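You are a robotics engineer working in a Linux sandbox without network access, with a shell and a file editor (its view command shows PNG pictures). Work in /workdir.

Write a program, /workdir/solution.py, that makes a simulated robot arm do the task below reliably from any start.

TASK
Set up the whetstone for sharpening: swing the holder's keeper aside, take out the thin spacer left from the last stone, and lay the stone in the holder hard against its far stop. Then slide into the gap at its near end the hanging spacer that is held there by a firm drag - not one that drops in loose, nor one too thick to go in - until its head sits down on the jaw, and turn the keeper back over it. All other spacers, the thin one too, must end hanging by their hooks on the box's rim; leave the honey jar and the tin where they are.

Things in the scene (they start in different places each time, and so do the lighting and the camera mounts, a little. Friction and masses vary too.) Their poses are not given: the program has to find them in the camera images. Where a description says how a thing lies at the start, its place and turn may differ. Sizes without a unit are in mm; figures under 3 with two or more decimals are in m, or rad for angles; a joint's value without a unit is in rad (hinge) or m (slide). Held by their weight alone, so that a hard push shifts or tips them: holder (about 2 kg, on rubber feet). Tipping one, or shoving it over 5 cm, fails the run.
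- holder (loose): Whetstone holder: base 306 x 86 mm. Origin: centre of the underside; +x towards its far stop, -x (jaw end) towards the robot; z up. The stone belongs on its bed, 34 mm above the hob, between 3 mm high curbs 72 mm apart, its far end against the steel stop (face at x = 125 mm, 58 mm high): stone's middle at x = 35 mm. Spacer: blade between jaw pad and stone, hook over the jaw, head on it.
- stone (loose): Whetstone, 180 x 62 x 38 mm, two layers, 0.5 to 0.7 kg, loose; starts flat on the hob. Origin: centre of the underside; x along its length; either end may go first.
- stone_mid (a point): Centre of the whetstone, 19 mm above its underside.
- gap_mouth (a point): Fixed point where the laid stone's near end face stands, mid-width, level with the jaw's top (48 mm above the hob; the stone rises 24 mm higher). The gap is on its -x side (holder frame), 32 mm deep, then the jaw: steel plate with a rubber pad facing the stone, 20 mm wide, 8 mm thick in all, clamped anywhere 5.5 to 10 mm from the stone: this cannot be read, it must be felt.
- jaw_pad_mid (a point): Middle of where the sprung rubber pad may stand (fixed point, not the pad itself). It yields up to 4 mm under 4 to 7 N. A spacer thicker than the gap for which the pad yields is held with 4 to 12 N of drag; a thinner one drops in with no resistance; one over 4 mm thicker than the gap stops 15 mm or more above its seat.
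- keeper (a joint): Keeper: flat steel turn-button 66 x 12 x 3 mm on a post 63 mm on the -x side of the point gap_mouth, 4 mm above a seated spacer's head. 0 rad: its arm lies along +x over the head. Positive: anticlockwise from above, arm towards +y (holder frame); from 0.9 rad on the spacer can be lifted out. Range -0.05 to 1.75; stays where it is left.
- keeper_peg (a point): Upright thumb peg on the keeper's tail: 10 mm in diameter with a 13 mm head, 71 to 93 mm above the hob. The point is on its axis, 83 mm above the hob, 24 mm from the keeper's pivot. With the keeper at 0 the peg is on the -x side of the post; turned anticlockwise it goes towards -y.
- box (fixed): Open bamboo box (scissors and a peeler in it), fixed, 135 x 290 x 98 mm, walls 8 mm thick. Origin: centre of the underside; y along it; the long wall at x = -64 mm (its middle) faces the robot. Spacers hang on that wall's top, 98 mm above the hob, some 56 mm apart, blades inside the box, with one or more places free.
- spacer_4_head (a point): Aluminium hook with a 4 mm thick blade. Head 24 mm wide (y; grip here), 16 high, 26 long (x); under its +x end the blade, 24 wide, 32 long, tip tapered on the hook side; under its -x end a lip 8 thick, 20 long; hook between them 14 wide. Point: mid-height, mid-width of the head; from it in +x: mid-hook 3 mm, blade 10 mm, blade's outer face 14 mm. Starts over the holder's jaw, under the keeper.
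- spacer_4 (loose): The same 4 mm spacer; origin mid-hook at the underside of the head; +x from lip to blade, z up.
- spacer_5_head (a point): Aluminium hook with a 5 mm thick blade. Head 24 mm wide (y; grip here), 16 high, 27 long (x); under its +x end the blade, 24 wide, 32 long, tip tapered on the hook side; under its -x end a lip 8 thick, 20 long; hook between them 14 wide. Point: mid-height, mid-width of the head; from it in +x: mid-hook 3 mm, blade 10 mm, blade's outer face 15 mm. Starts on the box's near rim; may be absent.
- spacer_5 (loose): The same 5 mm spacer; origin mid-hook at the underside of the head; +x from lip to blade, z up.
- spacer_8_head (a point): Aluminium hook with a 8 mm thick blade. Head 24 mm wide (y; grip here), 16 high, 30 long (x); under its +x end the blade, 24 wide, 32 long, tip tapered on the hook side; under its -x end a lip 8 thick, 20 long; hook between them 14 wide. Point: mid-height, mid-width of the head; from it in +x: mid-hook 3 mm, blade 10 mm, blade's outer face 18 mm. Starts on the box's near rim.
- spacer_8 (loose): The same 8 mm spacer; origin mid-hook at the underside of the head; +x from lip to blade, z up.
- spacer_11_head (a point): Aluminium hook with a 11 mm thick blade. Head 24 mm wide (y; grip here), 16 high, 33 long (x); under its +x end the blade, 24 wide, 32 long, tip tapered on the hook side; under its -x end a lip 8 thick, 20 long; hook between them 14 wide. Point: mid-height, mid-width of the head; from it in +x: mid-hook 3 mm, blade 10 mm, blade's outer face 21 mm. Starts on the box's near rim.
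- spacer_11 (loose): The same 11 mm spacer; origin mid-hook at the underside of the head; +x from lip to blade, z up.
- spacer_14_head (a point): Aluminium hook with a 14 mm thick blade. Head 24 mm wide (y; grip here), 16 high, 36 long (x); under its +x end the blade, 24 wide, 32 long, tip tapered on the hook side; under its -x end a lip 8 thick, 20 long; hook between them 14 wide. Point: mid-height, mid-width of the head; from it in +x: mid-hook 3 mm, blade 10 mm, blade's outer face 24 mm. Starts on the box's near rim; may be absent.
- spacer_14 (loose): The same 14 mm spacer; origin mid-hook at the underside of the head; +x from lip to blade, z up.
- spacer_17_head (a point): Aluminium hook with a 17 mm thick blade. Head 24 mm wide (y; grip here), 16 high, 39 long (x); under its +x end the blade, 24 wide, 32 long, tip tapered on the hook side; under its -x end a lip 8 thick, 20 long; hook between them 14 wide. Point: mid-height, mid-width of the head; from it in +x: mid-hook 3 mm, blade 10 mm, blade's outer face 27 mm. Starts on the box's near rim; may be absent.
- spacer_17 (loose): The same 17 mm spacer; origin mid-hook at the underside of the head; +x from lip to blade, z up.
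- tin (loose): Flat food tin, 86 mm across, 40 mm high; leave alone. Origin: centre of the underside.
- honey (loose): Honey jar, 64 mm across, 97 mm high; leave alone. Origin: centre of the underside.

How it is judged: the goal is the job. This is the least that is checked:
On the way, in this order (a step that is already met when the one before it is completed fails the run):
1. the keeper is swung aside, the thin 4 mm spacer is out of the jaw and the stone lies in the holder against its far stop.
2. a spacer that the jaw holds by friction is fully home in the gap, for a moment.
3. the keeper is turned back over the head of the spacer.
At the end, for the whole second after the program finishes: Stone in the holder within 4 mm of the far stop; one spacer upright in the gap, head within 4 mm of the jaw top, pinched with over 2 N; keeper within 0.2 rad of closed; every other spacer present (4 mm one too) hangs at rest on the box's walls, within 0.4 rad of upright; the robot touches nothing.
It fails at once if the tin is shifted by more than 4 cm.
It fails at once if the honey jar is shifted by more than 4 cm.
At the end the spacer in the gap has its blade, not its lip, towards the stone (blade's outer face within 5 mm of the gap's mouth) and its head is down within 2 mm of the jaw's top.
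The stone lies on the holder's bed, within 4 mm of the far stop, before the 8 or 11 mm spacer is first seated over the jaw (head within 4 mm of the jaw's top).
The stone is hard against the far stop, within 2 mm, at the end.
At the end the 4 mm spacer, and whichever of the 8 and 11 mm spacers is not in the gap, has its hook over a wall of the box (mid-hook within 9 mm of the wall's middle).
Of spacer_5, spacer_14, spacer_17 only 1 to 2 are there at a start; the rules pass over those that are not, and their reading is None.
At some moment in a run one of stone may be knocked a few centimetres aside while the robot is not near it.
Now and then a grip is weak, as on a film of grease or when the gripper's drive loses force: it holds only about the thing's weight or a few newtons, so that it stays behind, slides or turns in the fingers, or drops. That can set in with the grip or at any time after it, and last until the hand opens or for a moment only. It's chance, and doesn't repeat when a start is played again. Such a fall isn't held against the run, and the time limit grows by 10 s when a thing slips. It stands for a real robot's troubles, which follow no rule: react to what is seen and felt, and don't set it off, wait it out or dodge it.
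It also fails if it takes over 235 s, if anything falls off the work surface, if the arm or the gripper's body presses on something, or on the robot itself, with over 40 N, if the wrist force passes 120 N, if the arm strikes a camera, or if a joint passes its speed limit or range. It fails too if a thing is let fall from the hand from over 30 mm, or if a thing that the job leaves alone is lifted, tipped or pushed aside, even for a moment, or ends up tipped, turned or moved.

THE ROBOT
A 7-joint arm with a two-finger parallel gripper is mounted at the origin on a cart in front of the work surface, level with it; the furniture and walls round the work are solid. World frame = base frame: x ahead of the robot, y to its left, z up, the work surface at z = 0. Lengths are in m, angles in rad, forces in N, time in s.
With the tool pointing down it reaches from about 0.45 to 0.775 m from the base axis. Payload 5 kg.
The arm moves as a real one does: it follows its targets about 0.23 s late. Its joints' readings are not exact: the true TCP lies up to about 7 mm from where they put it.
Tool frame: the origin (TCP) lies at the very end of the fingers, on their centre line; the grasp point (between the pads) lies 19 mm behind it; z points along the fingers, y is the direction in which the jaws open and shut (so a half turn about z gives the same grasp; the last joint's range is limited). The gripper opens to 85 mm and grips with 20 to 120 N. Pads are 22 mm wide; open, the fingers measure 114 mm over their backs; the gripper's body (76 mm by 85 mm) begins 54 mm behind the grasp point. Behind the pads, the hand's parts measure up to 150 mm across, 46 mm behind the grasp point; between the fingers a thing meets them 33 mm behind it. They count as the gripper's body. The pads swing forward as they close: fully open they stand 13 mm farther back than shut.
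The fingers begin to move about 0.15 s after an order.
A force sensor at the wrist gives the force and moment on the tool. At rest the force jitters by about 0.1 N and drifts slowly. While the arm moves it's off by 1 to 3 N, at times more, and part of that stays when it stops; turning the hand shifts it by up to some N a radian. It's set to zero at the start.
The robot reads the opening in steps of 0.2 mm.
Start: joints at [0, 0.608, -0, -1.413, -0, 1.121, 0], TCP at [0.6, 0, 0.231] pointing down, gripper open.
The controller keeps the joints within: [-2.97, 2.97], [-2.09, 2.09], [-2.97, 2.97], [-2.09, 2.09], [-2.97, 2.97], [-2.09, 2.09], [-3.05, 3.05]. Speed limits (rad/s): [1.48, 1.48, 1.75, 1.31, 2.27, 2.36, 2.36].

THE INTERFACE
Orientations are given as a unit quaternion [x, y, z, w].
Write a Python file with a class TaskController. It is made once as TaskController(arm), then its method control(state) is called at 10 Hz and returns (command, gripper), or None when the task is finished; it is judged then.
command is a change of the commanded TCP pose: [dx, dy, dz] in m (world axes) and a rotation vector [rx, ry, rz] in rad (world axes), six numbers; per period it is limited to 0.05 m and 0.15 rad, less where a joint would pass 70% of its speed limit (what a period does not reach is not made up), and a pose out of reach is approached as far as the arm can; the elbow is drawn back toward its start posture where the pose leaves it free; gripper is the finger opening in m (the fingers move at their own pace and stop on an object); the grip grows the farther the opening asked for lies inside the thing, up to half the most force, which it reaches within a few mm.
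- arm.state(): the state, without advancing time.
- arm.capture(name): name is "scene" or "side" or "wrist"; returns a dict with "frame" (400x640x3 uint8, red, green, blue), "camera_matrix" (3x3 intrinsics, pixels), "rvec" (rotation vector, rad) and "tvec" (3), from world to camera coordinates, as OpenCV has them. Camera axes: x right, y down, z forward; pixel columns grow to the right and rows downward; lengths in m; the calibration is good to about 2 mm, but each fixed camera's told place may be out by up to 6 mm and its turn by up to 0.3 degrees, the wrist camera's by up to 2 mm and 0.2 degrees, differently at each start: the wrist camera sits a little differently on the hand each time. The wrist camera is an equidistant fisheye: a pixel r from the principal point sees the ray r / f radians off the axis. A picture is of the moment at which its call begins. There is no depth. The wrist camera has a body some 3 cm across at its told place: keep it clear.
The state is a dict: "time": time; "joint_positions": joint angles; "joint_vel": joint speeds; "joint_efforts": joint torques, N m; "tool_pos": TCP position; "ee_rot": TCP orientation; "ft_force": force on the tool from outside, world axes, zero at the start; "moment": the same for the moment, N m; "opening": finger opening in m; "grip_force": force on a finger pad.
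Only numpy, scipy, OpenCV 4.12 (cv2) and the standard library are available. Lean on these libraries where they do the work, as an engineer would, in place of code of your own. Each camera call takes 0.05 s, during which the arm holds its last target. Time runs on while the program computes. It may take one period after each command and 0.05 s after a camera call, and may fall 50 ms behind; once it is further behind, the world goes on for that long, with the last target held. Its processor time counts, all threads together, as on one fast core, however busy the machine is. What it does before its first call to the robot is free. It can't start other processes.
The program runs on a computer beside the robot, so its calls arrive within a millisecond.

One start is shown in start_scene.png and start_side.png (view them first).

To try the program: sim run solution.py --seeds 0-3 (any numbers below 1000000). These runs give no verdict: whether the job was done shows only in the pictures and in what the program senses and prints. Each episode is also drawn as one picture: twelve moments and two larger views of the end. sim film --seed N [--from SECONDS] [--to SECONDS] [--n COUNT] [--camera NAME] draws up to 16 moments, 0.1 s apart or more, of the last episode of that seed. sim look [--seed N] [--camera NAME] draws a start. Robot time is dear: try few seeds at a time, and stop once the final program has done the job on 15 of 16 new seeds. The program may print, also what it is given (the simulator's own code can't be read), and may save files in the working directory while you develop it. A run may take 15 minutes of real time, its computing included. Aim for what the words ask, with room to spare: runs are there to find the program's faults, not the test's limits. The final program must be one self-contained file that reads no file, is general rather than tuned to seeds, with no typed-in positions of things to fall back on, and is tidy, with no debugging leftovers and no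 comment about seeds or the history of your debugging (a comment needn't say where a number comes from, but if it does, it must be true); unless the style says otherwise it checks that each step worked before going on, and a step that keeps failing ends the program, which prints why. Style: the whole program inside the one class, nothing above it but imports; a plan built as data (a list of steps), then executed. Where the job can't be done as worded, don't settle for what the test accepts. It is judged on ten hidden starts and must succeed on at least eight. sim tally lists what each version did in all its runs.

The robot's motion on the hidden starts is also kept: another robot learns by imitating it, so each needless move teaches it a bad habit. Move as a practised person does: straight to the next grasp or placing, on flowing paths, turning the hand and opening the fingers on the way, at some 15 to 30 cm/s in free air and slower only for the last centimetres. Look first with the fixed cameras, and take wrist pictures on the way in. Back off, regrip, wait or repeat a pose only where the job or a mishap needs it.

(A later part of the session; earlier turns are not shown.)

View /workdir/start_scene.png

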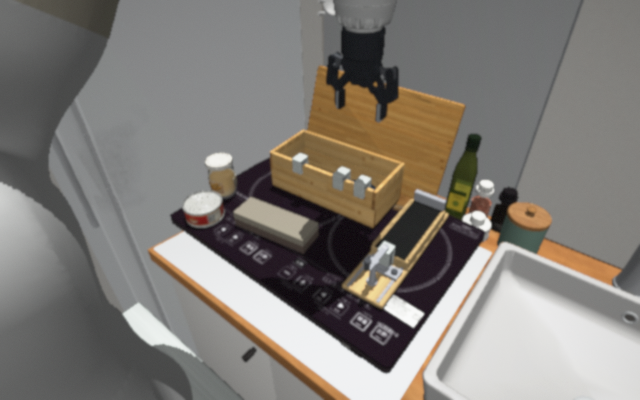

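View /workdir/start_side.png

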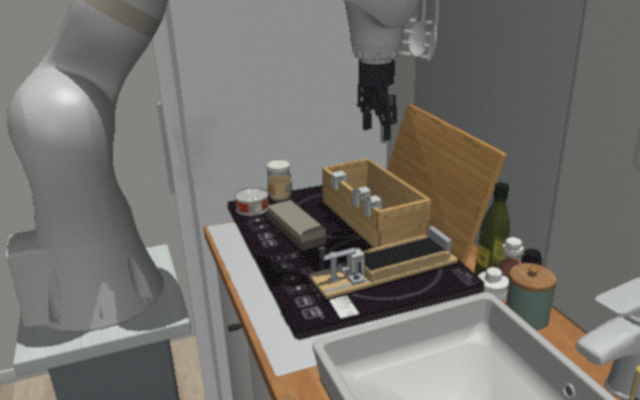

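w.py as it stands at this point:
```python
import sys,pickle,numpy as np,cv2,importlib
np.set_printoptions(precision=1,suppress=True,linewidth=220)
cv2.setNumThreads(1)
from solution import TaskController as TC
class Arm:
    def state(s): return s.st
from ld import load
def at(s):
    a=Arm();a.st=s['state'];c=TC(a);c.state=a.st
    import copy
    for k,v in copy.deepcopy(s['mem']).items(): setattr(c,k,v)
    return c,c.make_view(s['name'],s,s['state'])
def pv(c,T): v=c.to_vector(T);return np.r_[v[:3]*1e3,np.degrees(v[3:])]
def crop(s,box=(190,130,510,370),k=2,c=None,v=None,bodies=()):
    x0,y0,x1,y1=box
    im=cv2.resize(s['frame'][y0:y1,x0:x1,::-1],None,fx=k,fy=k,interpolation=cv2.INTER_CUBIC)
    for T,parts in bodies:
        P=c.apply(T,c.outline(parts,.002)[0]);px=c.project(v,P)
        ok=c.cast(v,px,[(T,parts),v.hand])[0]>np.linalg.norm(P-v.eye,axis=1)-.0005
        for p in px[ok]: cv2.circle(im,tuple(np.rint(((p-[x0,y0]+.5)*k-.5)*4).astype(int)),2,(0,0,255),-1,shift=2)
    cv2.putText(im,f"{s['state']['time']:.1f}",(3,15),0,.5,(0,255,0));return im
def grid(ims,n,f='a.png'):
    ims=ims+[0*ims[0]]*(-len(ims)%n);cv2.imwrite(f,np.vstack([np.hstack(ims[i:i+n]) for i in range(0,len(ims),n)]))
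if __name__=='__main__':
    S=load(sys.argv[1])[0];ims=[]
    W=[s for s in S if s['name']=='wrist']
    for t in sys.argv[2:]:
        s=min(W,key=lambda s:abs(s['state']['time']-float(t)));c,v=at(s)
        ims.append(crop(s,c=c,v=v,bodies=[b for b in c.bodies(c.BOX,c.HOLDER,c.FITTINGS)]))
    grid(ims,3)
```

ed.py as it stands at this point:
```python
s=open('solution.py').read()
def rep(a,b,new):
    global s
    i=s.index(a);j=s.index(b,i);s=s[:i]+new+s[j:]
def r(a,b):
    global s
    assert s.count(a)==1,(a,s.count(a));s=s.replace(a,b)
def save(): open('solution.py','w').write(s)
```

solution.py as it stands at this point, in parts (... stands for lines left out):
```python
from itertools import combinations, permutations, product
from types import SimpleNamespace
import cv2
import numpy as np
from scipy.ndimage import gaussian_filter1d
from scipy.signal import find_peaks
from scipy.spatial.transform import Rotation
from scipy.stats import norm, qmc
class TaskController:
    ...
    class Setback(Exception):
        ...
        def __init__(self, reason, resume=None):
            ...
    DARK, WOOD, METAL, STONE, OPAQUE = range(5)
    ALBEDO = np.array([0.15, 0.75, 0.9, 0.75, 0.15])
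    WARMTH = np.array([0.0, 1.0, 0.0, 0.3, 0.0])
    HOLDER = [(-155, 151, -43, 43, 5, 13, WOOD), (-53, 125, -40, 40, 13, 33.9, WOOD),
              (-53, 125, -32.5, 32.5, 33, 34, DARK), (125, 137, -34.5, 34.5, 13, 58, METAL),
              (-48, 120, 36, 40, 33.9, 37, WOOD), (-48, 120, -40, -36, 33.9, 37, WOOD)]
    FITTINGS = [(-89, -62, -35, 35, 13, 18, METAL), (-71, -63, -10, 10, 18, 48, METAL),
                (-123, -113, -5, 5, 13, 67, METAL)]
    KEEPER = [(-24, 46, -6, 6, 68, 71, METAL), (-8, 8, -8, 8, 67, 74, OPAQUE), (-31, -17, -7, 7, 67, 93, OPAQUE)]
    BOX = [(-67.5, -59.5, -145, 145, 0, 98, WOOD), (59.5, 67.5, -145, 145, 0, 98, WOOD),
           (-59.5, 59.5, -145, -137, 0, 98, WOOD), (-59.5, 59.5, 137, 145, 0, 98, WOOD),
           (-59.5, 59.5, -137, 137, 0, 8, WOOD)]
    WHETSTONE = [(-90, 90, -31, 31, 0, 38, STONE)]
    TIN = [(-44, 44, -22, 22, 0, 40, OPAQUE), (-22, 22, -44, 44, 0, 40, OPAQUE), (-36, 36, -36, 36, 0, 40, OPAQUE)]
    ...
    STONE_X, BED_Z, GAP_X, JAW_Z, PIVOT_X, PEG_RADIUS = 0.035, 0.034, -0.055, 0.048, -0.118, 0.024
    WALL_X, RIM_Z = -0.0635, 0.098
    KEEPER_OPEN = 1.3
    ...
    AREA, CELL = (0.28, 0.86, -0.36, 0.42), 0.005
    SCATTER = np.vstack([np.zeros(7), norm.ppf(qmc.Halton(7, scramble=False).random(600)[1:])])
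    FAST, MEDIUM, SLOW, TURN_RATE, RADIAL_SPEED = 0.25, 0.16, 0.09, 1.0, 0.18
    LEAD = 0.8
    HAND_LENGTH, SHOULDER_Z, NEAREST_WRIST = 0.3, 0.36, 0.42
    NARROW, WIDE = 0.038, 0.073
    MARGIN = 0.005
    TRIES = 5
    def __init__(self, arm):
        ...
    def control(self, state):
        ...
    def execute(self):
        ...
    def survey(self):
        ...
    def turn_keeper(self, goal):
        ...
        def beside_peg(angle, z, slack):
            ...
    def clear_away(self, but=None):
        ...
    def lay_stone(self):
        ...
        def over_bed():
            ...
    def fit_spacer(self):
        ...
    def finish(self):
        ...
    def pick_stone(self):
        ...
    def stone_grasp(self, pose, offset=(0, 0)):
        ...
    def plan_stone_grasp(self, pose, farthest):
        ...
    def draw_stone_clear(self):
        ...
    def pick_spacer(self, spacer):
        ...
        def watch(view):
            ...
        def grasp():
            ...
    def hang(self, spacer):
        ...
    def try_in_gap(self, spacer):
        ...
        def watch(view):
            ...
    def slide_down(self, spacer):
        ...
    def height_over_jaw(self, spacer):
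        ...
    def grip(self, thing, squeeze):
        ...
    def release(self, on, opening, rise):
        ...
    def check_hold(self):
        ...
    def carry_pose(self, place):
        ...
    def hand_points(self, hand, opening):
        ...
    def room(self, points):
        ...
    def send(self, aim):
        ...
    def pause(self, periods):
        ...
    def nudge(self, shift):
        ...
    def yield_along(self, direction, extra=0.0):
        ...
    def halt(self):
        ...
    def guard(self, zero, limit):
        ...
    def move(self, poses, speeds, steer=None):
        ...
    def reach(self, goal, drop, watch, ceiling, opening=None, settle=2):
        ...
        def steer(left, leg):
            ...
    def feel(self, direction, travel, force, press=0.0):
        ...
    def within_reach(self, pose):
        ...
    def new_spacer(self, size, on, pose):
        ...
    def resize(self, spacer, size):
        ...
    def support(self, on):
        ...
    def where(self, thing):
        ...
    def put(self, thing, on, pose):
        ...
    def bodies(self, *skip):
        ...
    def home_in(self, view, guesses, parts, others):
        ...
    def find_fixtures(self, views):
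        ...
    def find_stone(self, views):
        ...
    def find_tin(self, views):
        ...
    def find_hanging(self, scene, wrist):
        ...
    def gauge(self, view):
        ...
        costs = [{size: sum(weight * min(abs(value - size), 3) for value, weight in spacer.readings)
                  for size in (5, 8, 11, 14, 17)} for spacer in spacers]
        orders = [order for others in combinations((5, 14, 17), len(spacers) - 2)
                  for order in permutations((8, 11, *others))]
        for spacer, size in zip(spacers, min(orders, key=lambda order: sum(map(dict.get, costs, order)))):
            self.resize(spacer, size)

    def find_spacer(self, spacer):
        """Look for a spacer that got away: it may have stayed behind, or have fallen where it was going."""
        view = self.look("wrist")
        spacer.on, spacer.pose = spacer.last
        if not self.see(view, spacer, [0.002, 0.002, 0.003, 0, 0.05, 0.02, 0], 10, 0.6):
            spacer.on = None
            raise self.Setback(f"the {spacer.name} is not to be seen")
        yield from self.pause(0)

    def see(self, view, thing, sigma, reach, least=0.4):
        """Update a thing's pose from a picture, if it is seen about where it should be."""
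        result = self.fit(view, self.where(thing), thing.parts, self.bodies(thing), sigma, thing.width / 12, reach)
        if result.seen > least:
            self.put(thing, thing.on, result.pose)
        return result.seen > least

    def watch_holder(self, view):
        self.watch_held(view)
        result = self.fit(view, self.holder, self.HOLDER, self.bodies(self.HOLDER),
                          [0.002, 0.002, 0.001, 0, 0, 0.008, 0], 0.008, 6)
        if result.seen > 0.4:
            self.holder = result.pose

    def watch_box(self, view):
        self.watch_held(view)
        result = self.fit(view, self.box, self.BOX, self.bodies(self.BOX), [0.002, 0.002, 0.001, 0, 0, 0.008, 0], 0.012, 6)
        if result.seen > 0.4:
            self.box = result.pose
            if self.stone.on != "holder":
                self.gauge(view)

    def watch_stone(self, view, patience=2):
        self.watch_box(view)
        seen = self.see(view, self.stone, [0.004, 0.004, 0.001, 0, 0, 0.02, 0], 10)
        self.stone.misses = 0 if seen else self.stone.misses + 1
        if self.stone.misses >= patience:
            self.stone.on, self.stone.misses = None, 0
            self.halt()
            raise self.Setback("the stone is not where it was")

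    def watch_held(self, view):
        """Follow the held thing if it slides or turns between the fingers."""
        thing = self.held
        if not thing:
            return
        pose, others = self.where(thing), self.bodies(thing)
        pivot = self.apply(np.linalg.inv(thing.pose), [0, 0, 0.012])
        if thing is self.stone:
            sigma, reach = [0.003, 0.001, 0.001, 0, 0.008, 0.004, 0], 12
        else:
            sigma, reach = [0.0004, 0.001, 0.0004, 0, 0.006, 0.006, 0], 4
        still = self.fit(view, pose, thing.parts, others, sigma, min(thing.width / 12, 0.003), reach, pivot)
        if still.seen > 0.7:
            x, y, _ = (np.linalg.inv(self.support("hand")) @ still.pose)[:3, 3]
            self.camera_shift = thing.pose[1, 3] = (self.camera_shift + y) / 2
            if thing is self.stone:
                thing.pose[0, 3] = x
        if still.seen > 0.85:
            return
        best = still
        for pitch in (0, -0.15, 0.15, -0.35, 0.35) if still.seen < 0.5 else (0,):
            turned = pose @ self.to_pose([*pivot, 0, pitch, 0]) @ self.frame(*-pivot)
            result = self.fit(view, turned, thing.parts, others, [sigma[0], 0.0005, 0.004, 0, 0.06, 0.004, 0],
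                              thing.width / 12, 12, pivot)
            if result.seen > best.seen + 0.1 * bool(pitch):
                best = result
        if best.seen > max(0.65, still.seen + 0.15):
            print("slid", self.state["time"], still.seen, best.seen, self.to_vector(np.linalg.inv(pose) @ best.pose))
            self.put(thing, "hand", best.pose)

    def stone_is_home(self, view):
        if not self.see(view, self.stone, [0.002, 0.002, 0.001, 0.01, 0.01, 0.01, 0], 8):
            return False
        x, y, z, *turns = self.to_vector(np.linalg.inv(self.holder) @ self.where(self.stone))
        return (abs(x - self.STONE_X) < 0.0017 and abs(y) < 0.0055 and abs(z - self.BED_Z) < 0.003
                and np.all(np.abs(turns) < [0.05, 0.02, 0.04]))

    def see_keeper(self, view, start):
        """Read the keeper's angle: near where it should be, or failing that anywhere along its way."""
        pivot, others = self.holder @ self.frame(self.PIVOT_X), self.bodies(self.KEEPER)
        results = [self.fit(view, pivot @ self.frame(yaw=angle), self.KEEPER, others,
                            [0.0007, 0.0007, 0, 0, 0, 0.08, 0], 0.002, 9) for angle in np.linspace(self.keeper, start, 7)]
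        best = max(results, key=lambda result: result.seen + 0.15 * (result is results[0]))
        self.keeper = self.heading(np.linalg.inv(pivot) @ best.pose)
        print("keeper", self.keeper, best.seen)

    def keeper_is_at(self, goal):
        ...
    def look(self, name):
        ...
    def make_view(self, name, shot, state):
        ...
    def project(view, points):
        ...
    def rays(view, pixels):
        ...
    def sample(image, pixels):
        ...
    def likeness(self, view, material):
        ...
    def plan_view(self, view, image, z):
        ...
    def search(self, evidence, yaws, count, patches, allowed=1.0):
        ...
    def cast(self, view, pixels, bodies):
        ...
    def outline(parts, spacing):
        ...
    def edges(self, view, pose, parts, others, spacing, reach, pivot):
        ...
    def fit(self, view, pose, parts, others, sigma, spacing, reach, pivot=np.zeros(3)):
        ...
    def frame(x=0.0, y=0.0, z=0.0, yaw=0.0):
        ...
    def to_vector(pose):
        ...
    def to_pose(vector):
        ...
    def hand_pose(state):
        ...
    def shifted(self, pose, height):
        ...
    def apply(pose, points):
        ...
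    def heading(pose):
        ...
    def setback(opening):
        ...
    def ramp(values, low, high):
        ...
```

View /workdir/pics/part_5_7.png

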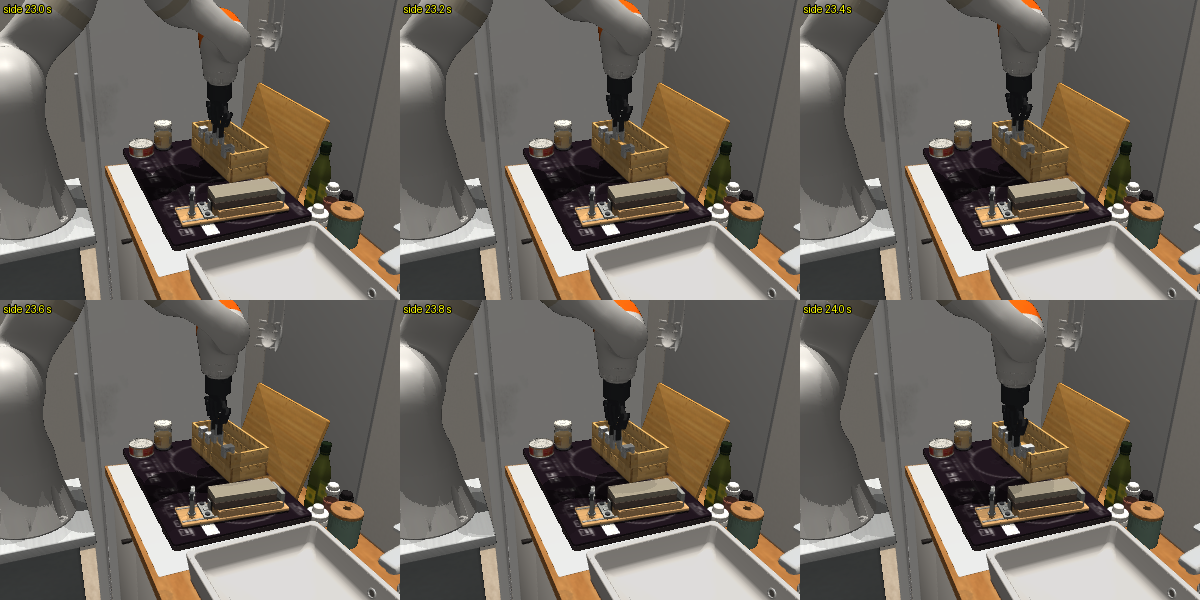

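```bash
cd /workdir && cat > t10.py <<'E'
from w import *
S,L,P,F=load(sys.argv[1]);a,b=map(float,sys.argv[2:4]);ims=[]
for i,s in enumerate(S):
    t=s['state']['time']
    if a<=t<=b and s['name']=='wrist':
        c,v=at(s);c.held=None;c.watch_holder(v)
        r=[c.fit(v,c.holder@c.frame(x,0,.034),c.WHETSTONE,c.bodies(c.stone),[.001,.002,.001,.01,.01,.01,0],.005,5) for x in (.035,.027)]
        print(f"{t:.1f}",[(round(q.seen,2),pv(c,np.linalg.inv(c.holder)@q.pose)[:3]) for q in r])
        p=c.project(v,c.apply(c.holder,[-.04,0,.06])).astype(int);x0=int(np.clip(p[0]-50,0,540));y0=int(np.clip(p[1]-50,0,300))
        ims.append(crop(s,(x0,y0,x0+100,y0+100),4,c,v,[(c.holder@c.frame(.035,0,.034),c.WHETSTONE)]))
grid(ims,4)
E
python3 t10.py 30828 20 24.1
```

View /workdir/a.png

```text
20.2 [(np.float64(1.0), array([35.1,  0. , 33.5])), (np.float64(0.66), array([27. , -0.1, 33.5]))]
20.6 [(np.float64(0.92), array([35. , -0.3, 33.3])), (np.float64(0.74), array([27. , -0.3, 33.5]))]
21.0 [(np.float64(0.58), array([35.1, -0.5, 33.1])), (np.float64(0.39), array([27. , -0.4, 33.5]))]
21.3 [(np.float64(0.73), array([35. ,  0. , 33.4])), (np.float64(0.6), array([27. ,  0. , 33.5]))]
21.7 [(np.float64(0.9), array([34.4,  0.3, 33.8])), (np.float64(0.73), array([26.8,  0.3, 33.8]))]
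22.0 [(np.float64(0.68), array([35. ,  2.6, 33.1])), (np.float64(0.94), array([26.3,  2.5, 33.2]))]
23.0 [(np.float64(0.53), array([35. ,  2.4, 33.1])), (np.float64(0.75), array([26.4,  2.4, 33.1]))]
23.3 [(np.float64(0.7), array([35. ,  2.8, 33.3])), (np.float64(0.94), array([26.4,  2.7, 33.2]))]
23.7 [(np.float64(0.62), array([35.1,  2.9, 33.3])), (np.float64(0.86), array([26.6,  2.8, 33.2]))]
24.0 [(np.float64(0.49), array([35. ,  3.1, 33.2])), (np.float64(0.62), array([26.6,  3. , 33.2]))]
```

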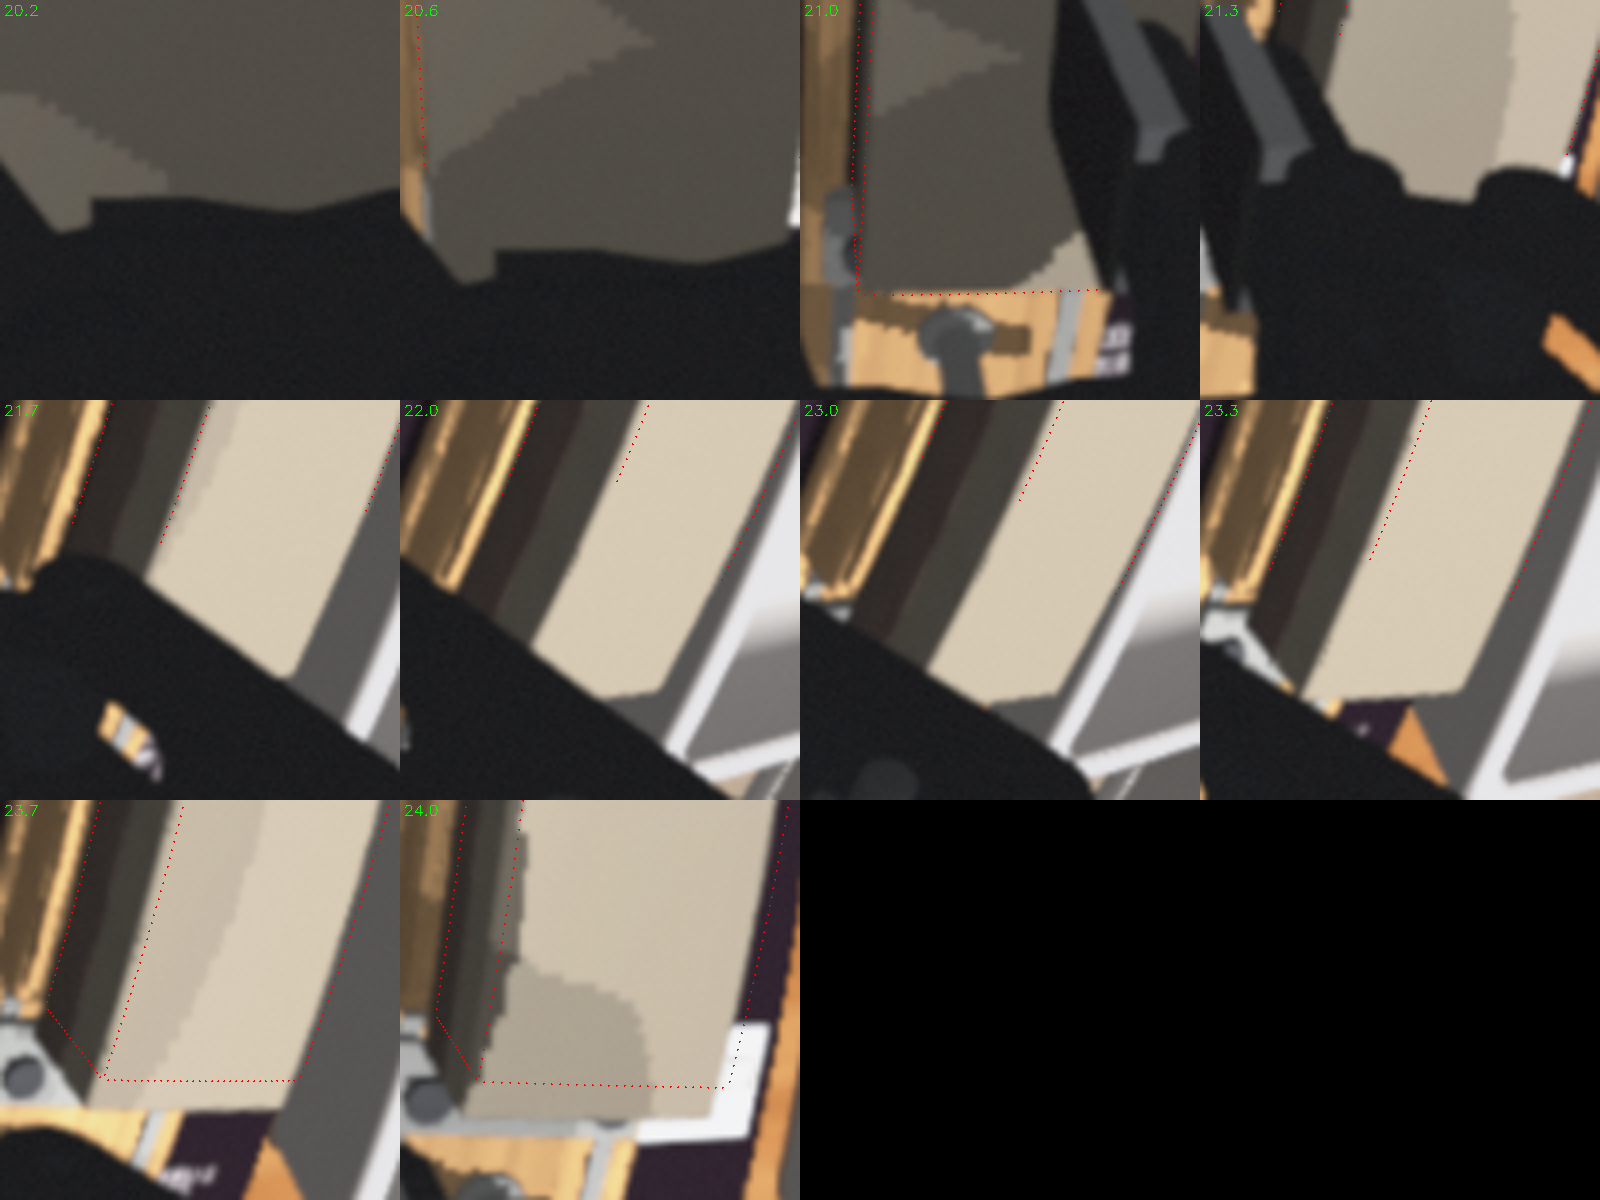

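```bash
cd /workdir && ls -lat d/r_* | head -20; cat > t11.py <<'E'
from w import *
import glob,time,os
def track(c,view,thing,pose,pivot):
    others=c.bodies(thing);sp=min(thing.width/12,.003)
    k=2 if thing is c.stone else 1
    r=c.fit(view,pose,thing.parts,others,[.002*k,.001,.004*k,0,.06,.004,0],sp*1.5,12 if k==1 else 18,pivot)
    return c.fit(view,r.pose,thing.parts,others,[.001,.0005,.001,0,.02,.004,0],sp,4,pivot)
if __name__=='__main__':
  for f in sys.argv[1:]:
    S=load(f)[0];print(f)
    for s in S:
        if s['name']=='wrist' and s['mem']['held']:
            c,v=at(s);th=c.held
            if th.name=='stone': c.stone=th
            else: th=c.held=[q for q in c.spacers if q.on=='hand'][0]
            pose=c.where(th);pivot=c.apply(np.linalg.inv(th.pose),[0,0,.012]);t=time.process_time()
            r=track(c,v,th,pose,pivot);t=time.process_time()-t
            out=[]
            for dz,dp in ((.006,0),(0,.15),(.02 if th is c.stone else .01,-.08)):
                g=pose@c.to_pose([*pivot,0,dp,0])@c.frame(*-pivot)@c.frame(z=dz);q=track(c,v,th,g,pivot)
                out.append(f"{q.seen:.2f} {pv(c,np.linalg.inv(pose)@q.pose)[[0,2,4]]}")
            print(f"{s['state']['time']:.1f} z{s['state']['tool_pos'][2]*1e3:.0f} {th.name[:5]} {r.seen:.2f}",pv(c,np.linalg.inv(pose)@r.pose)[[0,1,2,4]],f"{t*1e3:.0f}ms |",*out)
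E
python3 t11.py 31276 31375
```

```text
-rw-r--r-- 1 agent agent 67108864 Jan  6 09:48 d/r_30828.pkl
-rw-r--r-- 1 agent agent 47542156 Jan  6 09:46 d/r_31375.pkl
-rw-r--r-- 1 agent agent 55254715 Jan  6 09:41 d/r_31276.pkl
-rw-r--r-- 1 agent agent 64687984 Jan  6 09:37 d/r_30500.pkl
-rw-r--r-- 1 agent agent 65257804 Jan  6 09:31 d/r_31477.pkl
-rw-r--r-- 1 agent agent 58277257 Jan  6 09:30 d/r_31419.pkl
-rw-r--r-- 1 agent agent 47212360 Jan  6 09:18 d/r_29813.pkl
-rw-r--r-- 1 agent agent 45665312 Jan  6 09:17 d/r_31397.pkl
-rw-r--r-- 1 agent agent 64268490 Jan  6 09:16 d/r_30374.pkl
-rw-r--r-- 1 agent agent 46454794 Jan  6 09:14 d/r_31670.pkl
-rw-r--r-- 1 agent agent 62697518 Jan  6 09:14 d/r_31541.pkl
-rw-r--r-- 1 agent agent 47985667 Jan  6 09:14 d/r_30273.pkl
-rw-r--r-- 1 agent agent 44900974 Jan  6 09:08 d/r_31471.pkl
31276
6.3 z79 4 mm  0.25 [ 0.7 -0.4 -0.4 -1.6] 43ms | 0.23 [ 2.   1.4 -2.6] 0.25 [-4.3 -1.6 10.5] 0.09 [ 1.  10.4 -5.6]
6.6 z132 4 mm  0.61 [-1.1  1.9 -2.7  0.1] 38ms | 0.57 [-1.6  7.2  1.3] 0.68 [-1.6  0.9  6.3] 0.52 [-2.7 13.3 -3.4]
7.0 z159 4 mm  0.80 [ 1.3  0.5  2.  -1.7] 41ms | 0.75 [ 1.7  3.4 -1.2] 0.67 [0.1 1.1 0.8] 0.87 [ 4.1  6.7 -4.7]
7.3 z155 4 mm  0.97 [ 1.6  0.5 -1.4 -5.6] 44ms | 0.98 [ 1.5 -1.3 -5.3] 0.67 [ 1.2  1.8 -1.2] 0.89 [ 2.5  2.3 -4.8]
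7.7 z132 4 mm  0.98 [ 0.1 -0.1 -0.3 -0.9] 40ms | 0.98 [ 0.2  0.  -0.7] 0.99 [-0.5 -1.5 -1.1] 0.98 [ 0.6  0.8 -0.6]
16.2 z73 stone 0.98 [-0.4  0.8  0.3  0.5] 30ms | 0.97 [-0.4  0.3  0.5] 0.97 [-1.1  1.6  1.7] 0.64 [ 2.3  7.6 -5.2]
16.6 z119 stone 0.98 [-0.2  0.4  0.2  0.5] 37ms | 0.98 [-0.3  0.4  0.6] 0.95 [-0.9  1.4  1.5] 0.37 [-1.8  8.7 -2.2]
16.9 z135 stone 0.91 [-0.2  0.2  0.3  0.5] 35ms | 0.91 [-0.3  0.3  0.6] 0.85 [-1.   1.8  1.8] 0.16 [ 0.4 24.6 -2.6]
17.2 z135 stone 0.86 [-0.2  0.1  0.   0.3] 29ms | 0.88 [-0.2  0.2  0.4] 0.88 [-1.1  2.   1.9] 0.65 [ 0.8 15.4 -3.7]
17.6 z134 stone 0.91 [-0.2  0.   0.1  0.4] 31ms | 0.91 [-0.2  0.1  0.4] 0.75 [-2.1  4.1  3.7] 0.43 [ 0.6  8.1 -2.1]
17.9 z131 stone 0.87 [-1.4  0.   2.3  2.4] 24ms | 0.87 [-1.3  2.2  2.3] 0.89 [-2.4  4.9  4.4] 0.05 [-1.4 13.9 -4.9]
18.3 z101 stone 0.88 [-0.7  0.1  0.7  1.4] 28ms | 0.89 [-0.8  0.8  1.5] 0.90 [-1.2  1.6  2.1] 0.61 [ 2.5  5.9 -6.2]
18.6 z67 stone 0.98 [-0.3  0.   0.4  0.7] 28ms | 1.00 [-0.5  0.7  1. ] 0.97 [-1.2  2.   2.2] 0.36 [ 1.6 12.  -1.4]
24.2 z127 8 mm  0.99 [-0.4  0.1 -1.   0.5] 45ms | 0.99 [-0.4 -0.8  0.5] 0.99 [-0.9 -2.   0.3] 0.83 [-0.3  3.  -2.1]
24.6 z157 8 mm  0.96 [-0.2  0.2 -0.5  0.5] 48ms | 0.97 [-0.1 -0.3  0.4] 0.96 [-0.5 -1.1  0.3] 0.80 [ 0.2  7.1 -4.4]
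24.9 z160 8 mm  0.99 [ 0.   0.1 -0.2  0.4] 44ms | 0.99 [0.2 0.1 0.3] 0.99 [-0.3 -1.   0.2] 0.77 [ 0.   6.8 -4.5]
25.3 z160 8 mm  0.98 [-0.1  0.  -0.4  0.5] 54ms | 0.99 [ 0.1 -0.   0.4] 0.99 [-0.4 -1.2  0.2] 0.75 [-0.   7.7 -5.4]
25.6 z156 8 mm  0.86 [-0.5  0.  -1.1  0.5] 51ms | 0.87 [-0.4 -0.9  0.5] 0.84 [-0.9 -1.9  0.6] 0.56 [ 0.5  7.3 -3.6]
26.0 z128 8 mm  0.65 [-1.1 -0.1 -2.4  0.4] 51ms | 0.58 [-0.9  3.9  0.4] 0.63 [-0.8  1.4  4.2] 0.56 [-0.7  3.8 -3. ]
29.1 z51 8 mm  0.00 [-0.  0.  0.  0.] 29ms | 0.00 [-0.  6.  0.] 0.00 [-2.5 -0.3  8.6] 0.56 [ 1.7  7.6 -3.6]
31375
6.1 z56 4 mm  0.75 [-0.9  0.9 -2.2 -0.4] 42ms | 0.74 [-0.4 -1.4 -0.5] 0.59 [-1.4  0.3  4.2] 0.44 [-1.6 10.  -2.3]
6.4 z95 4 mm  0.83 [-1.2  0.8 -2.6  0. ] 44ms | 0.64 [0.  1.9 2.5] 0.65 [-1.6  1.2  6.1] 0.57 [-2.1 10.  -1.7]
6.8 z145 4 mm  0.63 [-2.4 -0.  -5.1 -0.3] 44ms | 0.54 [-0.4  4.6  7.2] 0.51 [-1.1  4.1  8.5] 0.40 [ 0.2  4.4 -2.3]
7.1 z160 4 mm  0.80 [-0.2  0.9 -1.3 -1. ] 41ms | 0.78 [ 0.3 -0.3 -1.1] 0.72 [-1.6 -0.   4.3] 0.42 [ 0.7  9.1 -5.2]
7.5 z154 4 mm  0.86 [-0.1  0.3 -0.2  0.2] 52ms | 0.81 [0.6 1.5 0.6] 0.68 [-0.   3.3  4.6] 0.63 [-1.  8. -2.]
7.9 z130 4 mm  0.98 [-0.7  0.1 -1.8 -0.3] 45ms | 0.98 [-0.5 -1.3 -0.3] 0.97 [-1.1 -2.7 -0.6] 0.73 [-0.3  4.5 -4.4]
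14.9 z103 stone 0.98 [-1.   0.2  0.7  0.8] 32ms | 0.95 [-1.1  0.9  1. ] 0.94 [-1.5  1.6  1.5] 0.59 [-0.2 21.5 -4.3]
15.3 z133 stone 0.96 [-0.3  0.   0.4  0.8] 30ms | 0.94 [-0.4  0.6  0.9] 0.89 [-1.1  1.9  2. ] 0.31 [ 1.2 22.9 -5.6]
15.6 z135 stone 0.90 [-0.1  0.1  0.   0.3] 37ms | 0.87 [-0.5  0.8  0.9] 0.80 [-1.4  2.7  2.3] 0.35 [ 0.7 22.8 -4.8]
16.0 z135 stone 0.87 [-0.6 -0.   0.9  1. ] 31ms | 0.84 [-0.8  1.3  1.3] 0.83 [-1.4  2.6  2.3] 0.33 [ 1. 21. -5.]
16.3 z135 stone 0.91 [-0.5  0.2  1.2  0.9] 30ms | 0.90 [-0.5  1.1  0.8] 0.76 [-2.   4.3  3.4] 0.36 [ 1.4 16.8 -5.1]
16.7 z131 stone 0.92 [-1.1 -0.   1.7  2. ] 31ms | 0.91 [-1.1  1.7  2. ] 0.83 [-1.9  3.4  3.4] 0.40 [ 1.4 18.6 -5.3]
17.0 z100 stone 0.93 [-1.6 -1.5 10.2  1.3] 32ms | 0.93 [-1.5 10.   1.1] 0.69 [-2.6  4.8  4.6] 0.67 [ 1.7  6.4 -4.2]
17.4 z67 stone 0.88 [ 0.6 -0.1 -1.5 -0.9] 36ms | 0.89 [ 0.2 -0.7 -0.3] 0.66 [-2.6  5.5  4.5] 0.93 [ 1.3 10.  -3.9]
22.5 z127 8 mm  1.00 [-0.2 -0.4 -0.7  0. ] 44ms | 1.00 [-0.1 -0.4  0.1] 0.99 [-0.6 -1.6 -0.2] 0.86 [-0.3  3.8 -3.5]
22.9 z158 8 mm  0.95 [-0.1 -0.1 -0.7 -0.3] 48ms | 0.94 [0.1 0.3 0.4] 0.89 [-0.4 -0.8  0.4] 0.72 [-0.4  6.8 -3.4]
23.2 z160 8 mm  0.92 [-0.2 -0.2 -0.7 -0.1] 41ms | 0.92 [-0.  -0.4 -0. ] 0.94 [-0.5 -1.4 -0.2] 0.67 [ 0.2 11.4 -8.8]
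23.6 z156 8 mm  0.88 [0.4 0.  1.2 0.5] 47ms | 0.84 [0.7 2.  0.7] 0.85 [0.1 0.6 0.8] 0.85 [0.5 1.3 0.3]
23.9 z128 8 mm  0.76 [-1.3 -0.3 -3.3 -0.2] 52ms | 0.66 [-0.1 -0.3  0.2] 0.78 [-0.3  5.4  7.4] 0.58 [ 1.   6.  -2.2]
26.8 z51 8 mm  0.00 [ 0.  0. -0.  0.] 28ms | 0.00 [0. 6. 0.] 0.00 [-2.5 -0.3  8.6] 0.00 [ 1.7  7.5 -3.7]
```

```bash
cd /workdir && python3 - <<'E'
from ed import *
rep('    def watch_held(self, view):','    def see_keeper(','''    def watch_held(self, view):
        """Follow the held thing if it sinks or turns between the fingers. Low down the background is too
        busy to tell, and contact is felt instead."""
        thing = self.held
        if not thing or self.state["tool_pos"][2] < 0.11:
            return
        pose, others = self.where(thing), self.bodies(thing)
        pivot = self.apply(np.linalg.inv(thing.pose), [0, 0, 0.012])
        is_stone = thing is self.stone

        def fit(guess, sigma, reach):
            return self.fit(view, guess, thing.parts, others, sigma, 0.004 if is_stone else 0.002, reach, pivot)

        still = fit(pose, [0.002 if is_stone else 0.0004, 0.001, 0.0002, 0, 0.002, 0.005, 0], 8 if is_stone else 4)
        if still.seen > 0.7:
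            x, y, _ = (np.linalg.inv(self.support("hand")) @ still.pose)[:3, 3]
            self.camera_shift = thing.pose[1, 3] = (self.camera_shift + y) / 2
            if is_stone:
                thing.pose[0, 3] = x
            return
        rough = max((fit(self.shifted(pose, -sunk), [0.001, 0.001, 0.003, 0, 0.07, 0.004, 0], 14)
                     for sunk in ((0.003, 0.012, 0.021) if is_stone else (0.004,))), key=lambda result: result.seen)
        moved = fit(rough.pose, [0.001, 0.0005, 0.001, 0, 0.02, 0.004, 0], 4)
        if moved.seen > max(0.8, still.seen + 0.25) and self.apply(moved.pose - pose, pivot)[2] < 0.001:
            print("slid", self.state["time"], still.seen, moved.seen, self.to_vector(np.linalg.inv(pose) @ moved.pose))
            self.put(thing, "hand", moved.pose)

    def stone_is_home(self, view):
        """Measure the stone in the holder, from where it was and from where a knock could have left it."""
        guesses = [self.where(self.stone)] + [self.holder @ self.frame(self.STONE_X - back, 0, self.BED_Z)
                                              for back in (0, 0.008)]
        if not self.see(view, self.stone, [0.002, 0.002, 0.001, 0.01, 0.01, 0.01, 0], 8, 0.5, guesses):
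            return False
        x, y, z, *turns = self.to_vector(np.linalg.inv(self.holder) @ self.where(self.stone))
        return (abs(x - self.STONE_X) < 0.0017 and abs(y) < 0.0055 and abs(z - self.BED_Z) < 0.003
                and np.all(np.abs(turns) < [0.05, 0.02, 0.04]))

''')
rep('    def find_spacer(self','    def watch_holder(','''    def find_spacer(self, spacer):
        """Look for a spacer that got away: it may hang anywhere on the rim, or stand more or less deep in the jaw."""
        view = self.look("wrist")
        self.watch_box(view)
        self.watch_holder(view)
        free = [y for y in np.arange(-0.124, 0.125, 0.008) if self.room_on_rim(y) > 0.024]
        on_rim = [self.box @ self.frame(self.WALL_X, y, self.RIM_Z) for y in free]
        if not self.see(view, spacer, [0.002, 0.003, 0.002, 0, 0.05, 0.02, 0], 8, 0.65, on_rim + self.over_jaw(spacer)):
            raise self.Setback(f"the {spacer.name} is neither on the rim nor in the jaw")
        self.put(spacer, "box" if spacer.pose[2, 3] > self.RIM_Z - 0.01 else "holder", spacer.pose)

    def over_jaw(self, spacer):
        return [self.holder @ self.seat(spacer) @ self.frame(z=height) for height in np.arange(0, 0.025, 0.004)]

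    def seat(self, spacer):
        return self.frame(self.GAP_X - 0.007 - max(spacer.size, 5) / 1000, 0, self.JAW_Z)

    def room_on_rim(self, y):
        return min(abs(y - spacer.pose[1, 3]) for spacer in self.spacers if spacer.on == "box")

    def see(self, view, thing, sigma, reach, least=0.4, guesses=None):
        """Update a thing's pose from a picture, if it is seen about where it should be or near one of the guesses."""
        others = self.bodies(thing)
        best = max((self.fit(view, pose, thing.parts, others, sigma, thing.width / 12, reach)
                    for pose in guesses or [self.where(thing)]), key=lambda result: result.seen)
        if best.seen > least:
            self.put(thing, thing.on, best.pose)
        return best.seen > least

''')
save()
E
cat > t11.py <<'E'
from w import *
import glob,time,os,copy,io,contextlib
for f in sys.argv[1:]:
    S=load(f)[0];print(f)
    for s in S:
        if s['name']=='wrist' and s['mem']['held'] and s['state']['tool_pos'][2]>.11:
            out=[]
            for dz,dp in ((0,0),(.004,0),(.008,0),(0,.15),(.02,-.08)):
                c,v=at(s);th=c.held
                if th.name=='stone': c.stone=th
                else: th=c.held=[q for q in c.spacers if q.on=='hand'][0];dz=min(dz,.01)
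                pose=c.where(th);pivot=c.apply(np.linalg.inv(th.pose),[0,0,.012])
                c.put(th,'hand',pose@c.to_pose([*pivot,0,dp,0])@c.frame(*-pivot)@c.frame(z=dz))
                fs=[];f0=c.fit
                def ff(*a): r=f0(*a);fs.append(r.seen);return r
                c.fit=ff
                with contextlib.redirect_stdout(io.StringIO()) as o: c.watch_held(v)
                out.append(f"| {fs[0]:.2f} {fs[-1]:.2f} "+(str(pv(c,np.linalg.inv(pose)@c.where(th))[[0,2,4]]) if o.getvalue() else '-').ljust(17))
            print(f"{s['state']['time']:.1f} z{s['state']['tool_pos'][2]*1e3:.0f} {th.name[:5]}",*out)
E
python3 t11.py 31276 31375 30828 31541
```

```text
31276
6.6 z132 4 mm  | 0.44 0.61 -                 | 0.32 0.59 -                 | 0.32 0.61 -                 | 0.64 0.60 -                 | 0.25 0.57 -                
7.0 z159 4 mm  | 0.66 0.89 -                 | 0.45 0.91 [ 1.5 -1.7 -5.9]  | 0.43 0.77 -                 | 0.45 0.61 -                 | 0.46 0.88 [ 2.4  1.4 -5.5] 
7.3 z155 4 mm  | 0.56 0.98 [ 1.7 -1.3 -6.1]  | 0.41 0.97 [ 1.5 -1.5 -5.7]  | 0.39 0.98 [ 1.5 -1.5 -5.5]  | 0.53 0.59 -                 | 0.57 0.98 [ 2.   0.1 -5.4] 
7.7 z132 4 mm  | 0.98 0.98 -                 | 0.61 0.98 [ 0.1 -0.3 -0.9]  | 0.58 0.98 [ 0.2 -0.1 -0.8]  | 0.52 0.98 [-0.2 -1.  -1. ]  | 0.58 0.98 [ 0.4  0.3 -0.7] 
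16.6 z119 stone | 0.98 0.98 -                 | 0.63 0.98 [-0.1 -0.   0.2]  | 0.65 0.98 [-0.1  0.1  0.3]  | 0.50 0.94 [-0.3  0.4  0.5]  | 0.19 0.98 [-0.  -0.   0.2] 
16.9 z135 stone | 0.92 0.92 -                 | 0.61 0.90 [ 0.1 -0.2  0.1]  | 0.68 0.91 -                 | 0.52 0.89 [-0.3  0.5  0.6]  | 0.22 0.90 [-0.  -0.   0.2] 
17.2 z135 stone | 0.88 0.88 -                 | 0.57 0.88 [-0.1  0.   0.2]  | 0.57 0.87 [-0.3  0.5  0.6]  | 0.48 0.84 [-0.3  0.3  0.4]  | 0.12 0.91 [-0.  -0.3  0. ] 
17.6 z134 stone | 0.89 0.89 -                 | 0.52 0.89 [-0.2  0.1  0.4]  | 0.55 0.89 [-0.1 -0.2  0.2]  | 0.47 0.80 [-0.3  0.2  0.3]  | 0.14 0.90 [-0.  -0.2  0.1] 
17.9 z131 stone | 0.76 0.76 -                 | 0.61 0.86 -                 | 0.59 0.90 [-1.2  2.   2.1]  | 0.53 0.62 -                 | 0.17 0.84 [-0.4  0.5  0.8] 
24.2 z127 8 mm  | 0.99 0.99 -                 | 0.71 0.71 -                 | 0.66 0.99 [-0.3 -0.8  0.5]  | 0.64 0.99 [-0.7 -1.5  0.4]  | 0.59 0.97 [0.2 0.5 0.8]    
24.6 z157 8 mm  | 0.97 0.97 -                 | 0.67 0.96 [-0.2 -0.5  0.5]  | 0.69 0.97 [-0.  -0.2  0.4]  | 0.51 0.96 [-0.4 -1.1  0.3]  | 0.69 0.96 [0.5 1.1 0.7]    
24.9 z160 8 mm  | 0.99 0.99 -                 | 0.69 0.99 [ 0.  -0.2  0.3]  | 0.67 0.99 [0.1 0.  0.3]     | 0.51 0.99 [-0.1 -0.5  0.3]  | 0.67 0.96 [0.6 1.4 0.7]    
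25.3 z160 8 mm  | 0.99 0.99 -                 | 0.71 0.71 -                 | 0.68 0.99 [ 0.1 -0.1  0.4]  | 0.51 0.99 [-0.2 -0.7  0.4]  | 0.72 0.72 -                
25.6 z156 8 mm  | 0.86 0.86 -                 | 0.59 0.86 [-0.5 -1.1  0.5]  | 0.55 0.87 [-0.4 -0.9  0.5]  | 0.45 0.87 [-0.8 -1.8  0.3]  | 0.50 0.86 [0.2 0.6 0.8]    
26.0 z128 8 mm  | 0.60 0.66 -                 | 0.53 0.65 -                 | 0.52 0.64 -                 | 0.60 0.68 -                 | 0.40 0.52 -                
31375
6.8 z145 4 mm  | 0.40 0.60 -                 | 0.32 0.50 -                 | 0.15 0.54 -                 | 0.32 0.47 -                 | 0.35 0.40 -                
7.1 z160 4 mm  | 0.77 0.77 -                 | 0.48 0.80 [-0.1 -1.2 -1.1]  | 0.60 0.77 -                 | 0.58 0.72 -                 | 0.51 0.77 -                
7.5 z154 4 mm  | 0.86 0.86 -                 | 0.57 0.84 [-0.  -0.1  0.2]  | 0.64 0.81 -                 | 0.40 0.63 -                 | 0.47 0.81 [0.6 1.6 0.5]    
7.9 z130 4 mm  | 0.98 0.98 -                 | 0.59 0.98 [-0.6 -1.7 -0.3]  | 0.57 0.98 [-0.5 -1.3 -0.2]  | 0.52 0.98 [-1.  -2.4 -0.4]  | 0.39 0.98 [-0.  -0.4 -0.2] 
15.3 z133 stone | 0.90 0.90 -                 | 0.67 0.92 -                 | 0.55 0.90 [-0.5  0.9  1.1]  | 0.47 0.91 [-0.5  0.6  0.9]  | 0.24 0.97 [ 0.1 -0.6 -0.1] 
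15.6 z135 stone | 0.87 0.87 -                 | 0.67 0.90 -                 | 0.54 0.83 [ 0.3 -0.6 -0.4]  | 0.29 0.78 -                 | 0.24 0.88 [-0.1  0.2  0.2] 
16.0 z135 stone | 0.84 0.84 -                 | 0.54 0.87 [-0.6  1.   1.1]  | 0.48 0.86 [-0.3  0.4  0.6]  | 0.45 0.87 -                 | 0.29 0.90 [-0.4  0.5  0.6] 
16.3 z135 stone | 0.88 0.88 -                 | 0.56 0.89 [-0.5  1.1  0.8]  | 0.56 0.89 [-0.1  0.4  0.2]  | 0.39 0.85 [-0.4  0.9  0.5]  | 0.28 0.56 -                
16.7 z131 stone | 0.76 0.76 -                 | 0.61 0.92 [-0.9  1.2  1.6]  | 0.63 0.94 [-1.1  1.8  2.1]  | 0.39 0.58 -                 | 0.30 0.90 [-0.3  0.4  0.6] 
22.5 z127 8 mm  | 1.00 1.00 -                 | 0.75 0.75 -                 | 0.64 1.00 [-0.1 -0.4  0. ]  | 0.57 1.00 [-0.3 -0.9 -0.1]  | 0.56 0.99 [0.1 0.1 0.2]    
22.9 z158 8 mm  | 0.95 0.95 -                 | 0.69 0.95 [-0.1 -0.6 -0.2]  | 0.67 0.96 [0.  0.  0.3]     | 0.61 0.97 [-0.4 -1.2 -0. ]  | 0.61 0.95 [ 0.3  0.  -0.3] 
23.2 z160 8 mm  | 0.92 0.92 -                 | 0.62 0.92 [-0.2 -0.7 -0.1]  | 0.60 0.92 [-0.1 -0.5 -0.1]  | 0.55 0.92 [-0.3 -1.1 -0.2]  | 0.54 0.91 [0.2 0.1 0.1]    
23.6 z156 8 mm  | 0.79 0.79 -                 | 0.54 0.87 [0.2 0.6 0.4]     | 0.50 0.86 [0.6 1.7 0.7]     | 0.41 0.85 [0.2 0.6 0.4]     | 0.38 0.85 [0.6 1.7 0.6]    
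23.9 z128 8 mm  | 0.67 0.75 -                 | 0.49 0.76 -                 | 0.42 0.78 -                 | 0.53 0.75 -                 | 0.55 0.64 -                
30828
6.6 z129 4 mm  | 0.27 0.38 -                 | 0.27 0.38 -                 | 0.26 0.34 -                 | 0.31 0.40 -                 | 0.20 0.31 -                
7.0 z158 4 mm  | 0.64 0.75 -                 | 0.49 0.75 -                 | 0.48 0.75 -                 | 0.44 0.74 -                 | 0.50 0.66 -                
7.3 z160 4 mm  | 0.77 0.77 -                 | 0.64 0.90 [-0.1 -1.2  1.2]  | 0.62 0.90 [ 0.2 -0.5  1.3]  | 0.44 0.90 [-0.4 -1.8  1.2]  | 0.58 0.76 -                
7.7 z159 4 mm  | 0.39 0.52 -                 | 0.36 0.52 -                 | 0.37 0.52 -                 | 0.28 0.52 -                 | 0.29 0.52 -                
8.0 z159 4 mm  | 0.59 0.72 -                 | 0.49 0.72 -                 | 0.46 0.72 -                 | 0.43 0.72 -                 | 0.39 0.70 -                
8.4 z153 4 mm  | 0.76 0.76 -                 | 0.72 0.72 -                 | 0.61 0.89 [-0.1 -0.9  1.2]  | 0.44 0.91 [-0.1 -1.3  1.7]  | 0.63 0.82 -                
8.7 z132 4 mm  | 0.78 0.78 -                 | 0.61 0.92 [-0.4 -1.8  1.3]  | 0.58 0.91 [-0.2 -1.4  1.5]  | 0.58 0.91 [-0.4 -1.9  1.5]  | 0.54 0.86 [-0.4  4.6 -3.4] 
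16.1 z129 stone | 0.87 0.87 -                 | 0.65 0.90 -                 | 0.61 0.90 [-0.3  0.1  0.8]  | 0.47 0.87 [-0.2 -0.1  0.5]  | 0.16 0.90 [ 0.  -0.6  0.2] 
16.4 z135 stone | 0.78 0.78 -                 | 0.64 0.87 -                 | 0.65 0.87 -                 | 0.52 0.62 -                 | 0.14 0.37 -                
16.8 z134 stone | 0.80 0.80 -                 | 0.64 0.93 [-0.3 -0.1  0.7]  | 0.67 0.91 -                 | 0.57 0.85 [-0.4  0.   0.7]  | 0.17 0.64 -                
17.1 z132 stone | 0.86 0.86 -                 | 0.65 0.96 [-0.6  0.3  1.3]  | 0.63 0.92 [-0.8  0.6  1.7]  | 0.54 0.94 [-0.6  0.3  1.3]  | 0.16 0.69 -                
23.0 z116 8 mm  | 0.91 0.91 -                 | 0.65 0.91 [-0.2 -0.9  0.5]  | 0.62 0.92 [-0.1 -0.7  0.5]  | 0.44 0.91 [-0.2 -1.   0.4]  | 0.62 0.92 [ 0.  -0.4  0.6] 
23.3 z152 8 mm  | 0.85 0.85 -                 | 0.61 0.87 [-0.3 -1.1  0.4]  | 0.67 0.86 -                 | 0.45 0.87 [-0.4 -1.3  0.2]  | 0.67 0.86 -                
23.7 z160 8 mm  | 0.86 0.86 -                 | 0.63 0.85 -                 | 0.59 0.86 [ 0.3 -0.2  0.2]  | 0.43 0.86 [ 0.1 -0.5  0.2]  | 0.58 0.86 [0.4 0.2 0.4]    
24.0 z160 8 mm  | 0.87 0.87 -                 | 0.63 0.87 -                 | 0.62 0.87 [0.4 0.2 0.3]     | 0.43 0.88 [ 0.1 -0.5  0.2]  | 0.54 0.81 [0.8 1.5 0.4]    
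24.4 z156 8 mm  | 0.69 0.69 -                 | 0.52 0.69 -                 | 0.50 0.69 -                 | 0.45 0.69 -                 | 0.55 0.70 -                
24.7 z129 8 mm  | 0.45 0.45 -                 | 0.30 0.44 -                 | 0.32 0.44 -                 | 0.42 0.39 -                 | 0.27 0.44 -                
25.2 z115 8 mm  | 0.37 0.39 -                 | 0.28 0.38 -                 | 0.24 0.36 -                 | 0.29 0.31 -                 | 0.26 0.36 -                
25.5 z153 8 mm  | 0.69 0.70 -                 | 0.53 0.70 -                 | 0.51 0.70 -                 | 0.47 0.58 -                 | 0.55 0.70 -                
25.9 z160 8 mm  | 0.90 0.90 -                 | 0.75 0.75 -                 | 0.64 0.89 -                 | 0.44 0.89 [0.1 0.3 0.4]     | 0.61 0.79 -                
26.2 z159 8 mm  | 0.91 0.91 -                 | 0.63 0.91 [-0.2 -0.  -0. ]  | 0.60 0.91 [-0.   0.3 -0. ]  | 0.36 0.90 [-0.   0.2  0.1]  | 0.60 0.90 [0.3 1.  0.1]    
26.6 z154 8 mm  | 0.90 0.90 -                 | 0.71 0.71 -                 | 0.56 0.91 [-0.3 -0.1 -0. ]  | 0.43 0.91 [-0.   0.3  0.6]  | 0.71 0.71 -                
26.9 z132 8 mm  | 0.92 0.92 -                 | 0.63 0.91 [-0.4 -0.2  0. ]  | 0.62 0.91 [-0.3  0.   0. ]  | 0.46 0.91 [-0.4 -0.1  0.2]  | 0.56 0.91 [-0.1  0.4  0.2] 
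37.1 z116 8 mm  | 0.90 0.90 -                 | 0.65 0.91 [-0.3 -0.9 -0.4]  | 0.61 0.91 [-0.2 -0.7 -0.3]  | 0.42 0.91 [-0.3 -0.9 -0.3]  | 0.52 0.91 [-0.  -0.3 -0.2] 
37.4 z152 8 mm  | 0.91 0.91 -                 | 0.65 0.91 [-0.  -0.5 -0.2]  | 0.73 0.73 -                 | 0.42 0.89 [0.3 0.  0.4]     | 0.60 0.91 [0.6 1.2 0.1]    
37.8 z160 8 mm  | 0.88 0.88 -                 | 0.62 0.88 [-0.  -0.5 -0.4]  | 0.60 0.88 [ 0.1 -0.3 -0.3]  | 0.38 0.89 [ 0.1 -0.3 -0.1]  | 0.59 0.88 [ 0.4  0.3 -0.1] 
38.1 z160 8 mm  | 0.87 0.87 -                 | 0.63 0.88 -                 | 0.64 0.88 -                 | 0.42 0.87 [ 0.3 -0.  -0.1]  | 0.55 0.84 [ 0.8  1.7 -0.2] 
38.5 z157 8 mm  | 0.64 0.69 -                 | 0.45 0.71 -                 | 0.46 0.70 -                 | 0.39 0.63 -                 | 0.55 0.64 -                
38.8 z129 8 mm  | 0.43 0.43 -                 | 0.30 0.43 -                 | 0.32 0.43 -                 | 0.40 0.41 -                 | 0.30 0.41 -                
41.8 z115 8 mm  | 0.33 0.35 -                 | 0.27 0.30 -                 | 0.24 0.31 -                 | 0.26 0.27 -                 | 0.26 0.28 -                
42.1 z154 8 mm  | 0.43 0.44 -                 | 0.15 0.47 -                 | 0.13 0.55 -                 | 0.16 0.51 -                 | 0.16 0.51 -                
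31541
Traceback (most recent call last):
  File "/workdir/t11.py", line 10, in <module>
    if th.name=='stone': c.stone=th
       ^^^^^^^
AttributeError: 'dict' object has no attribute 'name'
```

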